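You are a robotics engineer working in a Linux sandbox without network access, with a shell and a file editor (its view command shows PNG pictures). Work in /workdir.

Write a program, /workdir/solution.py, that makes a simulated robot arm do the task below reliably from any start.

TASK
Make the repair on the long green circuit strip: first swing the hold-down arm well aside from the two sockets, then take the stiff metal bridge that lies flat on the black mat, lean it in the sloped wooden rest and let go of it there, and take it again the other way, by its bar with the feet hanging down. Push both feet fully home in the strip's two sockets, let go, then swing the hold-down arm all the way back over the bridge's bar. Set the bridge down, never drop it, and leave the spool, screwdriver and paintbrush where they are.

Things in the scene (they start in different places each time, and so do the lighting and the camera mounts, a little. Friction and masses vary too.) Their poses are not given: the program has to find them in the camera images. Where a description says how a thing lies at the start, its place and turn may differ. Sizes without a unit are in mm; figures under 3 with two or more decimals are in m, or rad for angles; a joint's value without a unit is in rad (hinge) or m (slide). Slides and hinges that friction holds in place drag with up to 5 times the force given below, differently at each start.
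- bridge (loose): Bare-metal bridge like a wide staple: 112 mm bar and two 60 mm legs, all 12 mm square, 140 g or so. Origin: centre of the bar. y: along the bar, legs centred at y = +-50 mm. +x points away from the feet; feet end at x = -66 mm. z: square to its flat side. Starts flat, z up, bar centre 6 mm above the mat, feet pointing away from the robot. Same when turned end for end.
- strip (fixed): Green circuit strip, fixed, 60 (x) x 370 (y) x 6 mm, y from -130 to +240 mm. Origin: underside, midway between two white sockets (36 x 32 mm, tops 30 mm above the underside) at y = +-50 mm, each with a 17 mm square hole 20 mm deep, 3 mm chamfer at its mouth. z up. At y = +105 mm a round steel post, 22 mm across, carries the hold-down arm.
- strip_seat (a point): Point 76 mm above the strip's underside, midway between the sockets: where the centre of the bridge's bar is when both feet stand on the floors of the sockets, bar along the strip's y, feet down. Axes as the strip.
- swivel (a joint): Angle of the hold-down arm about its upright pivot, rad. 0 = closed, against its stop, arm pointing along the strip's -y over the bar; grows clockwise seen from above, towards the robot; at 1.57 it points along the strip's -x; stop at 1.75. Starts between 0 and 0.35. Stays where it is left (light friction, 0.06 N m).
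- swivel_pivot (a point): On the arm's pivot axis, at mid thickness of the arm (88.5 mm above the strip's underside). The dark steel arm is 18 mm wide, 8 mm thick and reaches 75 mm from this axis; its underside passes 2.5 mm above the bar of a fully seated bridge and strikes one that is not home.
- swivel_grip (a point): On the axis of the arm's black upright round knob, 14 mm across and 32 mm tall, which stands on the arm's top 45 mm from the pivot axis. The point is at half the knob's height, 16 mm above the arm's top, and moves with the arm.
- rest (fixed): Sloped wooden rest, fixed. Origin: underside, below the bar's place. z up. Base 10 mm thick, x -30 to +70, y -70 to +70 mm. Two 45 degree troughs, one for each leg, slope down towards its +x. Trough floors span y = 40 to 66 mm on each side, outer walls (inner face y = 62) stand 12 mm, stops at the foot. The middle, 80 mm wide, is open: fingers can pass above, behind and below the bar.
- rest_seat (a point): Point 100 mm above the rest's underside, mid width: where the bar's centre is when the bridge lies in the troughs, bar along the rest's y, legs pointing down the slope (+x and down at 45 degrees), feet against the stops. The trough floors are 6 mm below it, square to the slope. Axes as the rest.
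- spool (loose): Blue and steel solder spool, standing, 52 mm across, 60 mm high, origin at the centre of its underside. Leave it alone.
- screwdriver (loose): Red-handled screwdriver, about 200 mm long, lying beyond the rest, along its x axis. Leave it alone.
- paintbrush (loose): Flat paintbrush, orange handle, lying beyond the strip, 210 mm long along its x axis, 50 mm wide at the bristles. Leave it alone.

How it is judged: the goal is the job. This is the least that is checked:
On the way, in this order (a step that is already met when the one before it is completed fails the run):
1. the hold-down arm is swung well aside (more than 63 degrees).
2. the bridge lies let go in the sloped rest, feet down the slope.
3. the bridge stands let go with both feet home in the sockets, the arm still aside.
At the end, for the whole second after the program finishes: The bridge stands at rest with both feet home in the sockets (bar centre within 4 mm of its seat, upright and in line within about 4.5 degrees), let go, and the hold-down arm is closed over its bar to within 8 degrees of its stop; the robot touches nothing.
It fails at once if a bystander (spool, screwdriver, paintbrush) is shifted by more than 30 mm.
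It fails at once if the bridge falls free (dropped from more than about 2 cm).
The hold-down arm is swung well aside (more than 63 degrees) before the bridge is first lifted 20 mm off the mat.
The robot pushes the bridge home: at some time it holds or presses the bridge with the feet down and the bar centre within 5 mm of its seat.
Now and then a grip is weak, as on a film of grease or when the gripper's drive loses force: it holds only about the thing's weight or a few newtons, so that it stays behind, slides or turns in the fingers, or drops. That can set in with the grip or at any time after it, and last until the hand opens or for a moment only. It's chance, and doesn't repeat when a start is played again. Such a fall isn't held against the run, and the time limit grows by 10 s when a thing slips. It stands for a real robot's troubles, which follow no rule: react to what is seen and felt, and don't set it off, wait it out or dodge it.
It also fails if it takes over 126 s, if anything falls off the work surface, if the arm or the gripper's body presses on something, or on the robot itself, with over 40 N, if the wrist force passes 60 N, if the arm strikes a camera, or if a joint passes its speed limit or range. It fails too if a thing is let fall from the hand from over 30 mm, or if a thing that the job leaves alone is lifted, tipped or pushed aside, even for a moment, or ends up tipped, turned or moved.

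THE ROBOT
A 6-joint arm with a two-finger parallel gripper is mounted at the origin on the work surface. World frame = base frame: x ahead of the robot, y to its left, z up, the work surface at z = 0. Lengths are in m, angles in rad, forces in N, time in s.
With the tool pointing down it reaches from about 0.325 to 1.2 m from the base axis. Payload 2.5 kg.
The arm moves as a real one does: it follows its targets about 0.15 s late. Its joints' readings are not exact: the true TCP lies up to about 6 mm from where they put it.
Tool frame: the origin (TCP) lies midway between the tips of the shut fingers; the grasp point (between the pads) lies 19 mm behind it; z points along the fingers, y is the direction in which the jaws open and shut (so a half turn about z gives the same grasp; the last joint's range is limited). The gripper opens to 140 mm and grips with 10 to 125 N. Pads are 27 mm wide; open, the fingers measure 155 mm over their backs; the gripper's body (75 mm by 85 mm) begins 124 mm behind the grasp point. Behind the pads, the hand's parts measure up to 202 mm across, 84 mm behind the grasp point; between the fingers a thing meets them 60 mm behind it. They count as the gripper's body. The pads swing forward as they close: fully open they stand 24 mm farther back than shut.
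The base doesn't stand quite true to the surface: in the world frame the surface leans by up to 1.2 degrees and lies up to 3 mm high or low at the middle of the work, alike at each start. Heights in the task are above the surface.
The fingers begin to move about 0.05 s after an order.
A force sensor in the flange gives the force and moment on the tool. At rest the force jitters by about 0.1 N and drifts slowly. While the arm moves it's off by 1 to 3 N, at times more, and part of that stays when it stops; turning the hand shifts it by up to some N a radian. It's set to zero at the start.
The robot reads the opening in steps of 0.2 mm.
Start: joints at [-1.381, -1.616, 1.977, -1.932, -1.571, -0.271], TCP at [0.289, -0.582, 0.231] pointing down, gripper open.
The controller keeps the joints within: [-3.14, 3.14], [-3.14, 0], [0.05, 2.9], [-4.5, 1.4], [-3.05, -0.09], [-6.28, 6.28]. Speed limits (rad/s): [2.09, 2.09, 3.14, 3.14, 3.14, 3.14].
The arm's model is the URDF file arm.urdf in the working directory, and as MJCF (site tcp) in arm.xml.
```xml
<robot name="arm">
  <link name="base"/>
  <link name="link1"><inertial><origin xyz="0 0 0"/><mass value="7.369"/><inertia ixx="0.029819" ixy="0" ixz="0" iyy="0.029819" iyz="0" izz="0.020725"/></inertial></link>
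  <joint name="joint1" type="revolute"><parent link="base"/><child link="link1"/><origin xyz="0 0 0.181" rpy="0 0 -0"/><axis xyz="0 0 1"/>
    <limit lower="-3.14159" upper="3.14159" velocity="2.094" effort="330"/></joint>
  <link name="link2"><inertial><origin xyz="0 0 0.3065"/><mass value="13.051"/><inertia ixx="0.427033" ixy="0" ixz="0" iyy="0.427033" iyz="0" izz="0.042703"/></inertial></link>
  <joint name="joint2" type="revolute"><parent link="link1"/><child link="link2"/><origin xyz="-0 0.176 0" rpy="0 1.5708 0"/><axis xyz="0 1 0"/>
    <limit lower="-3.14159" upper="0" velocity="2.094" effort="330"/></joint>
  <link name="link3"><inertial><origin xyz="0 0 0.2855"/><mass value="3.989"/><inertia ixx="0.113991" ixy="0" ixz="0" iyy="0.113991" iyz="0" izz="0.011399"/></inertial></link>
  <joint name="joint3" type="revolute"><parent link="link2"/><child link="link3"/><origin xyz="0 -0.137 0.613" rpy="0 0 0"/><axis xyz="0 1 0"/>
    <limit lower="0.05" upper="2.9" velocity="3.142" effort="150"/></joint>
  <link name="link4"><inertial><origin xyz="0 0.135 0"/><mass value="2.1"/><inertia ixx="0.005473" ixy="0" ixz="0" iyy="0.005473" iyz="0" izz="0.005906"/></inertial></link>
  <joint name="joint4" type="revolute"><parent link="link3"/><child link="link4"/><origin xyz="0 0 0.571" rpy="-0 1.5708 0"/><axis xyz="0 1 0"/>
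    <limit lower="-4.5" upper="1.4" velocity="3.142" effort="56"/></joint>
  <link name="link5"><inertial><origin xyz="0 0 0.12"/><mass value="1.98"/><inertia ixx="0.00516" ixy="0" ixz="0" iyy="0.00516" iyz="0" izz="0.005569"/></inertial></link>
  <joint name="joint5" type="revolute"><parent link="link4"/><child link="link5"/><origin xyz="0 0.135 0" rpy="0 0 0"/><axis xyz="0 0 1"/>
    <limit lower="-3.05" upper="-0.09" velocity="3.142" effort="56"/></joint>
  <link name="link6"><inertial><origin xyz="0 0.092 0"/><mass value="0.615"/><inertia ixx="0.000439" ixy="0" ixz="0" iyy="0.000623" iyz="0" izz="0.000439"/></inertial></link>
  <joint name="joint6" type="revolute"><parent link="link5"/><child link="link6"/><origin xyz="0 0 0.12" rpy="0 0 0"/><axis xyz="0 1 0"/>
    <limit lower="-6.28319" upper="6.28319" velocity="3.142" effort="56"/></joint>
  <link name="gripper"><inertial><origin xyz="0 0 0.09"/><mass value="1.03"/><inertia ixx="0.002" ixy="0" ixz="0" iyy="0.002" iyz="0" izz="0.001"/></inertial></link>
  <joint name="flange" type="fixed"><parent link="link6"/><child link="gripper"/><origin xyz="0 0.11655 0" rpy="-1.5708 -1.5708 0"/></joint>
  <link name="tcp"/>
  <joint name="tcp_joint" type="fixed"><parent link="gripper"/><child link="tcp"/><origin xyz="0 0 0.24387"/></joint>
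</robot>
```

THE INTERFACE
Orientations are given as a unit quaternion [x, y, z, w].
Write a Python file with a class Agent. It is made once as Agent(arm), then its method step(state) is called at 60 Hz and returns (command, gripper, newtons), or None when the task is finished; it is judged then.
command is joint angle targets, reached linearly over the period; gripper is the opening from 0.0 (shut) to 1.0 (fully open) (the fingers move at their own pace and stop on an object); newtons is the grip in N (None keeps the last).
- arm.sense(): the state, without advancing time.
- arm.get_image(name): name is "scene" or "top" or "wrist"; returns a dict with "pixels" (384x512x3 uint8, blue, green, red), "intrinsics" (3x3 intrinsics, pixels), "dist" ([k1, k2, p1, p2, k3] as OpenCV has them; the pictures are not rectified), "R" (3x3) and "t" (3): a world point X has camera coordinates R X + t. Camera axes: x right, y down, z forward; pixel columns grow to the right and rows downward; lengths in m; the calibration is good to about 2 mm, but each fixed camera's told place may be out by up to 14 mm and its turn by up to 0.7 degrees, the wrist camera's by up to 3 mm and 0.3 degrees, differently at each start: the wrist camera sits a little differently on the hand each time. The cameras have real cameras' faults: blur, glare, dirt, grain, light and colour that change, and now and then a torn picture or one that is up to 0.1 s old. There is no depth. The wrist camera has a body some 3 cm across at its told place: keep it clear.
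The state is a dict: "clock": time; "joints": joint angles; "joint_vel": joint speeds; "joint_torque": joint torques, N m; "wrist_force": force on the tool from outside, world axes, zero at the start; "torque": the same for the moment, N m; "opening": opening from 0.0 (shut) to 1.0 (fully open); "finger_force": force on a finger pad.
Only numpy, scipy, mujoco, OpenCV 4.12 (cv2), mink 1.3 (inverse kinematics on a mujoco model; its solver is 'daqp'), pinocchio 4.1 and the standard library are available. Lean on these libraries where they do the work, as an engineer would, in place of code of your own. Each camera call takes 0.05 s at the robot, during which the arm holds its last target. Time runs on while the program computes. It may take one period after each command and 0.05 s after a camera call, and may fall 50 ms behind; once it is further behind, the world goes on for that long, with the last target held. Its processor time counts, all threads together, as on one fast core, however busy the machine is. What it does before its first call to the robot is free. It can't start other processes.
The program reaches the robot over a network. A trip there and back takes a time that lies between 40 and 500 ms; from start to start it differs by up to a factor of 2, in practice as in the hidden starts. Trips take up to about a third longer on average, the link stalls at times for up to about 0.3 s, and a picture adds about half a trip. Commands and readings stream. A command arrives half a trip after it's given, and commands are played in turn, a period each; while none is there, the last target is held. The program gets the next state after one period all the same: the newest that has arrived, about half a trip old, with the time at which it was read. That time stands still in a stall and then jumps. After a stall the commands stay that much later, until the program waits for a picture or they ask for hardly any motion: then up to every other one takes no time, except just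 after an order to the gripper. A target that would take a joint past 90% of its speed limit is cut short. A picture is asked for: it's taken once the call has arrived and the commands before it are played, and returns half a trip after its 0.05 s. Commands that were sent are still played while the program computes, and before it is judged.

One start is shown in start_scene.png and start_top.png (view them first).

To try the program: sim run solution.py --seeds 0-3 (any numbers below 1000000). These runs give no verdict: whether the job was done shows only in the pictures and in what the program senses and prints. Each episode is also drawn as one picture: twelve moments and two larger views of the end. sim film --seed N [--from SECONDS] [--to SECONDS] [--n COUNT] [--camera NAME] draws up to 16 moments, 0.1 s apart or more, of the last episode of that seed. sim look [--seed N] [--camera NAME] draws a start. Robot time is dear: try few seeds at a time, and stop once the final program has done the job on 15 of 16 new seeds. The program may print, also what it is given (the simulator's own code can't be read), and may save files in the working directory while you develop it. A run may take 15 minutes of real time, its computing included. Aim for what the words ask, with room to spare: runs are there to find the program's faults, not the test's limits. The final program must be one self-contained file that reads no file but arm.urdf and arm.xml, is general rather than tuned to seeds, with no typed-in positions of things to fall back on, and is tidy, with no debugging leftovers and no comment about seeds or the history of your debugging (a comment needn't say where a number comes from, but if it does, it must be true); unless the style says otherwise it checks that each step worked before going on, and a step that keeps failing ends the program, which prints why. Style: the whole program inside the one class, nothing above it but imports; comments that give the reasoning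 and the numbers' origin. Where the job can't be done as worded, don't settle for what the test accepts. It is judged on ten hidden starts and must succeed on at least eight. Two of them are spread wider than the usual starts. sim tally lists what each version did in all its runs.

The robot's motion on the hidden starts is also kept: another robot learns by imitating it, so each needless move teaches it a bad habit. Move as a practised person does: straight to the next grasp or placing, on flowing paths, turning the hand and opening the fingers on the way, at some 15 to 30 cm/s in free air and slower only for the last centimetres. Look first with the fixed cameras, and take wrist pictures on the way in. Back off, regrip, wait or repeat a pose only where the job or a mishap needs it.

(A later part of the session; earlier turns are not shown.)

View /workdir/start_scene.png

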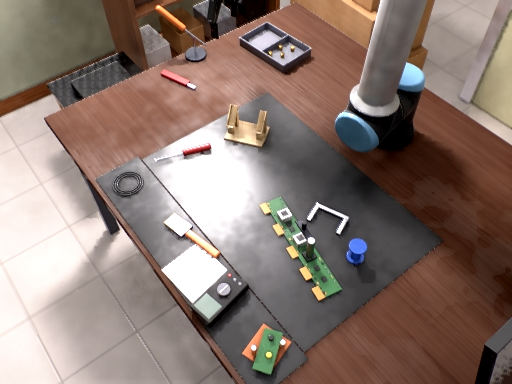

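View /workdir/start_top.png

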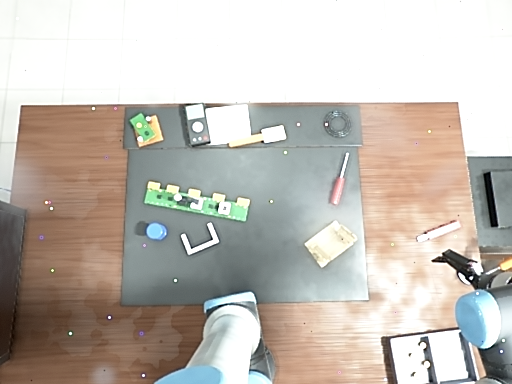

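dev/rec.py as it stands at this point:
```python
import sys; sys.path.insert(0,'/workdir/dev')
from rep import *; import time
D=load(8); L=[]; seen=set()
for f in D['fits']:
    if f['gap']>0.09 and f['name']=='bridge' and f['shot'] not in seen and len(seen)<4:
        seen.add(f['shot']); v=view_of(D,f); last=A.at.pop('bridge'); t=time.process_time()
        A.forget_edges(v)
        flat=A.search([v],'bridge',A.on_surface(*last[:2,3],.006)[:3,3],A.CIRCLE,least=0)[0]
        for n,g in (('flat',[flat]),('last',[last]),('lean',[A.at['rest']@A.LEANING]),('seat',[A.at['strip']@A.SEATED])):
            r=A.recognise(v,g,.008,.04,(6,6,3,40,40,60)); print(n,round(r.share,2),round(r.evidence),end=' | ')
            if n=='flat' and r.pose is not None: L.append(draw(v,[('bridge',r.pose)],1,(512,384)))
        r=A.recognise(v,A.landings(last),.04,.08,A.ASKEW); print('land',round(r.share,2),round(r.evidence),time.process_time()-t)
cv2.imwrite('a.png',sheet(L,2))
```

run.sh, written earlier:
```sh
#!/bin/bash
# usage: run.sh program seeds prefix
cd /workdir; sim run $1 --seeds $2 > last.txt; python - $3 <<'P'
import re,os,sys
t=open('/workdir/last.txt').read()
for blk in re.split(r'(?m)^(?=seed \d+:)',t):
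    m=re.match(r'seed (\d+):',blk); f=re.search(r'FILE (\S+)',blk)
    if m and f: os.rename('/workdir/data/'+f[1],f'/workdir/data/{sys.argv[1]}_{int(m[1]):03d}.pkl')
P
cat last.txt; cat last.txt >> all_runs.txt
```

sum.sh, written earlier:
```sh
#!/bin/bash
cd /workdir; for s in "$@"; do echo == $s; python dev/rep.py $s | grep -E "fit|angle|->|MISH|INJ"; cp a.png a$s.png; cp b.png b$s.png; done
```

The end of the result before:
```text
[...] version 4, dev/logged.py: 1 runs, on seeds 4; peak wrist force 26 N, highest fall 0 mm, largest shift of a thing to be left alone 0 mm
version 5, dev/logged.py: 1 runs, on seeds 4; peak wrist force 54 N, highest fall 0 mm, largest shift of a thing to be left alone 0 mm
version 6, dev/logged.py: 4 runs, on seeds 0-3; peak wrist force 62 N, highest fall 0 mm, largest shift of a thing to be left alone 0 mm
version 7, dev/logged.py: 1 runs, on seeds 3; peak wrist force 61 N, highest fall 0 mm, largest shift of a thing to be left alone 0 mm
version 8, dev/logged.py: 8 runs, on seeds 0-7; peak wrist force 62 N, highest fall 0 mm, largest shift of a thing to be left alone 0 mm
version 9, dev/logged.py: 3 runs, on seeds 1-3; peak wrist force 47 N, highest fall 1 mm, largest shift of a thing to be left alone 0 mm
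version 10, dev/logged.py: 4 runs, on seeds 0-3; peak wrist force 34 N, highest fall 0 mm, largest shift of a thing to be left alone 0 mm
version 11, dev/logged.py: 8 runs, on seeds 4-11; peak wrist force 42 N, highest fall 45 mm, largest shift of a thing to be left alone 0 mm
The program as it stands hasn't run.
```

```bash
cd /workdir && sed -n 655,690p solution.py; echo ......; sed -n 895,960p solution.py; cat dev/rep.py dev/run.sh dev/sum.sh
```

```bash
cd /workdir && python dev/rec.py
```

View /workdir/start_scene.png

```text

    def sight(self, name, reach, turn, sigma):
        """Refines a thing's pose from a wrist picture; another is taken if that one was spoilt."""
        for _ in range(3):
            view = yield from self.look()
            fit = self.fit(view, name, self.at[name], reach, turn, sigma)
            if fit.share > self.SEEN:
                self.at[name] = fit.pose
                return view
        raise self.Mishap(f"the {name} is not seen where it should be")

    def see_held(self, view):
        """Measures how the bridge lies in the hand. The pads centre and square it, but a weak grip may have let
        it slide or turn on them, or, if the fingers were felt to be pried apart, roll a quarter turn."""
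        axes, centre = view.hand[:3, :3], self.held[:3, 3]
        best = self.fit(view, "bridge", view.hand @ self.held, 0.004, 0, (3, 0.7, 3, 8, 15, 4), axes)
        if best.share < 0.6 or self.pried:
            guesses = [view.hand @ self.pose(centre + (0, 0, slide), "YX", (pitch, roll)) @ self.pose(-centre)
                       @ self.held for slide in np.arange(-0.018, 0.02, 0.006) if centre[2] + slide < 0.005
                       for pitch in np.linspace(-0.6, 0.6, 13) for roll in (0, np.pi / 2)[:1 + self.pried]]
            other = self.recognise(view, guesses, 0.008, 0, (8, 0.7, 4, 8, 60, 4), axes)
            if other.share > 0.7 and other.evidence > best.evidence + 15:
                best = other
        if best.share > self.SEEN:
            self.held = np.linalg.inv(view.hand) @ best.pose

    def read_angle(self, view, middle, spread):
        """The hold-down arm's angle at which its outline best agrees with the picture."""
        angles = np.arange(max(middle - spread, -0.05), middle + spread, 0.015)
        scores = []
        for angle in angles:
            T = self.swivel(angle)
            _, uv, normals = self.trace(view, T, self.outline(view, "swivel", T))
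            scores.append(self.agreement(view, uv, normals)[0] * len(uv) if len(uv) else 0)
        return angles[np.argmax(np.convolve(scores, (1, 2, 1), "same"))]

......
            outline = self.outline(view, name, T)
            if outline.rim.sum() < 20:
                return self.UNSEEN
            uv = self.trace(view, T, outline)[1]
            near = np.flatnonzero(np.isfinite(cKDTree(uv).query(view.spot, distance_upper_bound=8)[0]))
            for gate in gates:
                world, uv, normals = self.trace(view, T, outline)
                distance, j = cKDTree(self.keyed(uv, normals)).query(keys[near], distance_upper_bound=gate + 2)
                e, j = near[np.isfinite(distance)], j[np.isfinite(distance)]
                n, offset = normals[j], view.spot[e] - uv[j]
                facing = (view.uphill[e] * n).sum(1)
                miss = (offset * n).sum(1) + bloom * np.sign(facing)
                tied = (np.abs(offset[:, 0] * n[:, 1] - offset[:, 1] * n[:, 0]) < 2) & (np.abs(facing) > 0.92)
                support = tied * view.weight[e] * np.clip(1 - (miss / gate) ** 2, 0, 1) ** 2
                # Points along one edge err together, so each counts as if it were 2.6 pixels uncertain.
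                wrong_way = (view.change[e] * outline.tint[j]).sum(1) * facing > 0
                w = 0.15 * support * np.where(outline.rim[j], np.where(wrong_way, 0.15, 1), 0.5)
                c = (world[j] - view.T[:3, 3]) @ view.T[:3, :3]
                g = n * np.diag(view.K)[:2] / c[:, 2:]
                g = np.c_[g, -(g * c[:, :2]).sum(1) / c[:, 2]] @ view.T[:3, :3].T
                J = np.c_[g, np.cross(world[j] - T[:3, 3], g), -np.sign(facing)]
                twist = Rotation.from_matrix(T[:3, :3] @ prior[:3, :3].T).as_rotvec()
                drift = np.r_[(T - prior)[:3, 3], twist, bloom]
                x = np.linalg.solve(J.T @ (J * w[:, None]) + stiffness, J.T @ (w * miss) - stiffness @ drift)
                T[:3, 3] += x[:3]
                T[:3, :3] = Rotation.from_rotvec(x[3:6]).as_matrix() @ T[:3, :3]
                bloom += x[6]
        found, sought = outline.rim[np.unique(j[(np.abs(miss) < 1) & (support > 0.03)])].sum(), outline.rim.sum()
        return SimpleNamespace(pose=T, share=found / sought, evidence=found - 0.3 * sought)
import sys,pickle,numpy as np,cv2
sys.path.insert(0,'/workdir')
from solution import *
np.set_printoptions(precision=1,suppress=True,linewidth=170)
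class Fake:
    def get_image(s,c): return s.shot[1]
    def sense(s): return s.shot[2]
A=Agent(Fake())
def show(T): return np.r_[T[:3,3]*1e3,Rotation.from_matrix(T[:3,:3]).as_euler('xyz',degrees=True)]
def load(s):
    f=open(f'/workdir/data/run_{int(s):03d}.pkl','rb'); D=dict(shots=[],log=[],fits=[],marks=[])
    while True:
        try: n=pickle.load(f)
        except Exception: return D
        for k in D: D[k]+=n[k]
def view_of(D,f):
    A.arm.shot=D['shots'][f['shot']]; v=A.picture(A.arm.shot[0]); v.T=f['cam'];v.hand=f['hand'];v.gap=f['gap']; A.find_edges(v)
    A.at=dict(f['at']);A.held=f['held'];A.angle=f['angle']; return v
def draw(v,items,f=2,crop=(220,250)):
    im=cv2.resize((v.colour*235).clip(0,255).astype(np.uint8),None,fx=f,fy=f,interpolation=cv2.INTER_CUBIC);U=[np.array([[256,192]])]
    for name,T in items:
        o=A.outline(v,name,T); rim=o.rim
        if not len(rim): continue
        uv=A.trace(v,T,o)[1];U=[uv]
        for p,s in zip(uv,rim): cv2.circle(im,tuple(np.round(((p+.5)*f-.5)*16).astype(int)),8,(0,0,255) if s else (255,0,0),-1,cv2.LINE_AA,4)
    c=(U[0].min(0)+U[0].max(0))/2
    x=int(np.clip(c[0]-crop[0]/2,0,512-crop[0])); y=int(np.clip(c[1]-crop[1]/2,0,384-crop[1]))
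    return im[y*f:(y+crop[1])*f,x*f:(x+crop[0])*f].copy()
def sheet(L,n):
    L=L+[0*L[0]]*(-len(L)%n); return np.vstack([np.hstack(L[i:i+n]) for i in range(0,len(L),n)])
def plot(D,t0=0,t1=1e9):
    S=[l for l in D['log'] if t0<=l[0]['clock']<=t1]; t=np.array([l[0]['clock'] for l in S]); W=1800
    im=np.full((900,W,3),255,np.uint8); X=((t-t[0])/(t[-1]-t[0])*(W-1)).astype(int)
    def line(y,row,lo,hi,c): cv2.polylines(im,[np.c_[X,(row*300+299-(np.clip(y,lo,hi)-lo)/(hi-lo)*299)].astype(np.int32)],False,c,1)
    F=np.array([l[0]['wrist_force'] for l in S])
    for y in range(-30,31,10): line(0*t+y,0,-40,40,(220,220,220))
    for k,c in enumerate([(0,0,255),(0,160,0),(255,0,0)]): line(F[:,k],0,-40,40,c)
    line(np.array([l[0]['opening']*140 for l in S]),1,0,80,(0,0,0)); line(np.array([l[1][1]*140 for l in S]),1,0,80,(170,170,170)); line(np.array([l[0]['finger_force'] for l in S]),1,0,80,(0,0,255))
    P=np.array([A.tcp(l[0]['joints'])[:3,3] for l in S]);line(P[:,2],2,0,.3,(255,0,0))
    C=np.array([A.tcp(l[1][0])[:3,3] for l in S]);line(C[:,2],2,0,.3,(170,170,170))
    line(np.r_[0,np.linalg.norm(np.diff(P,axis=0),axis=1)/np.maximum(np.diff(t),1/60)],2,0,.4,(0,160,0))
    for s in range(int(t[0])+1,int(t[-1])+1):
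        x=int((s-t[0])/(t[-1]-t[0])*(W-1)); cv2.putText(im,str(s),(x,310),0,.4,(0,0,0))
    return im
if __name__=='__main__':
    D=load(sys.argv[1])
    for i,c,m in D['marks']:
        if m not in('move',): print(f'{c:6.2f} {m}')
    L=[]
    for f in D['fits']:
        v=view_of(D,f); im=draw(v,[(f['name'],f['T'])]); cv2.putText(im,f"{f['name']} {f['q']:.2f} t={D['shots'][f['shot']][2]['clock']:.1f}",(5,20),0,.6,(0,255,255),2); L.append(im)
    cv2.imwrite('/workdir/a.png',sheet(L[1:],4)); cv2.imwrite('/workdir/b.png',plot(D))
#!/bin/bash
# usage: run.sh program seeds prefix
cd /workdir; sim run $1 --seeds $2 > last.txt; python - $3 <<'P'
import re,os,sys
t=open('/workdir/last.txt').read()
for blk in re.split(r'(?m)^(?=seed \d+:)',t):
    m=re.match(r'seed (\d+):',blk); f=re.search(r'FILE (\S+)',blk)
    if m and f: os.rename('/workdir/data/'+f[1],f'/workdir/data/{sys.argv[1]}_{int(m[1]):03d}.pkl')
P
cat last.txt; cat last.txt >> all_runs.txt
#!/bin/bash
cd /workdir; for s in "$@"; do echo == $s; python dev/rep.py $s | grep -E "fit|angle|->|MISH|INJ"; cp a.png a$s.png; cp b.png b$s.png; done
```

```text
flat 0.61 90 | last 0.58 59 | lean 0.59 60 | seat 0.0 0 | land 0.49 51 2.29924059
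flat 0.59 86 | last 0.59 59 | lean 0.57 57 | seat 0.0 0 | land 0.68 69 2.0707119490000006
flat 0.52 59 | last 0.44 28 | lean 0.54 50 | seat 0.0 0 | land 0.38 20 2.082431949
flat 0.7 124 | last 0.12 -27 | lean 0.36 13 | seat 0.0 0 | land 0.41 16 1.7081842499999995
```

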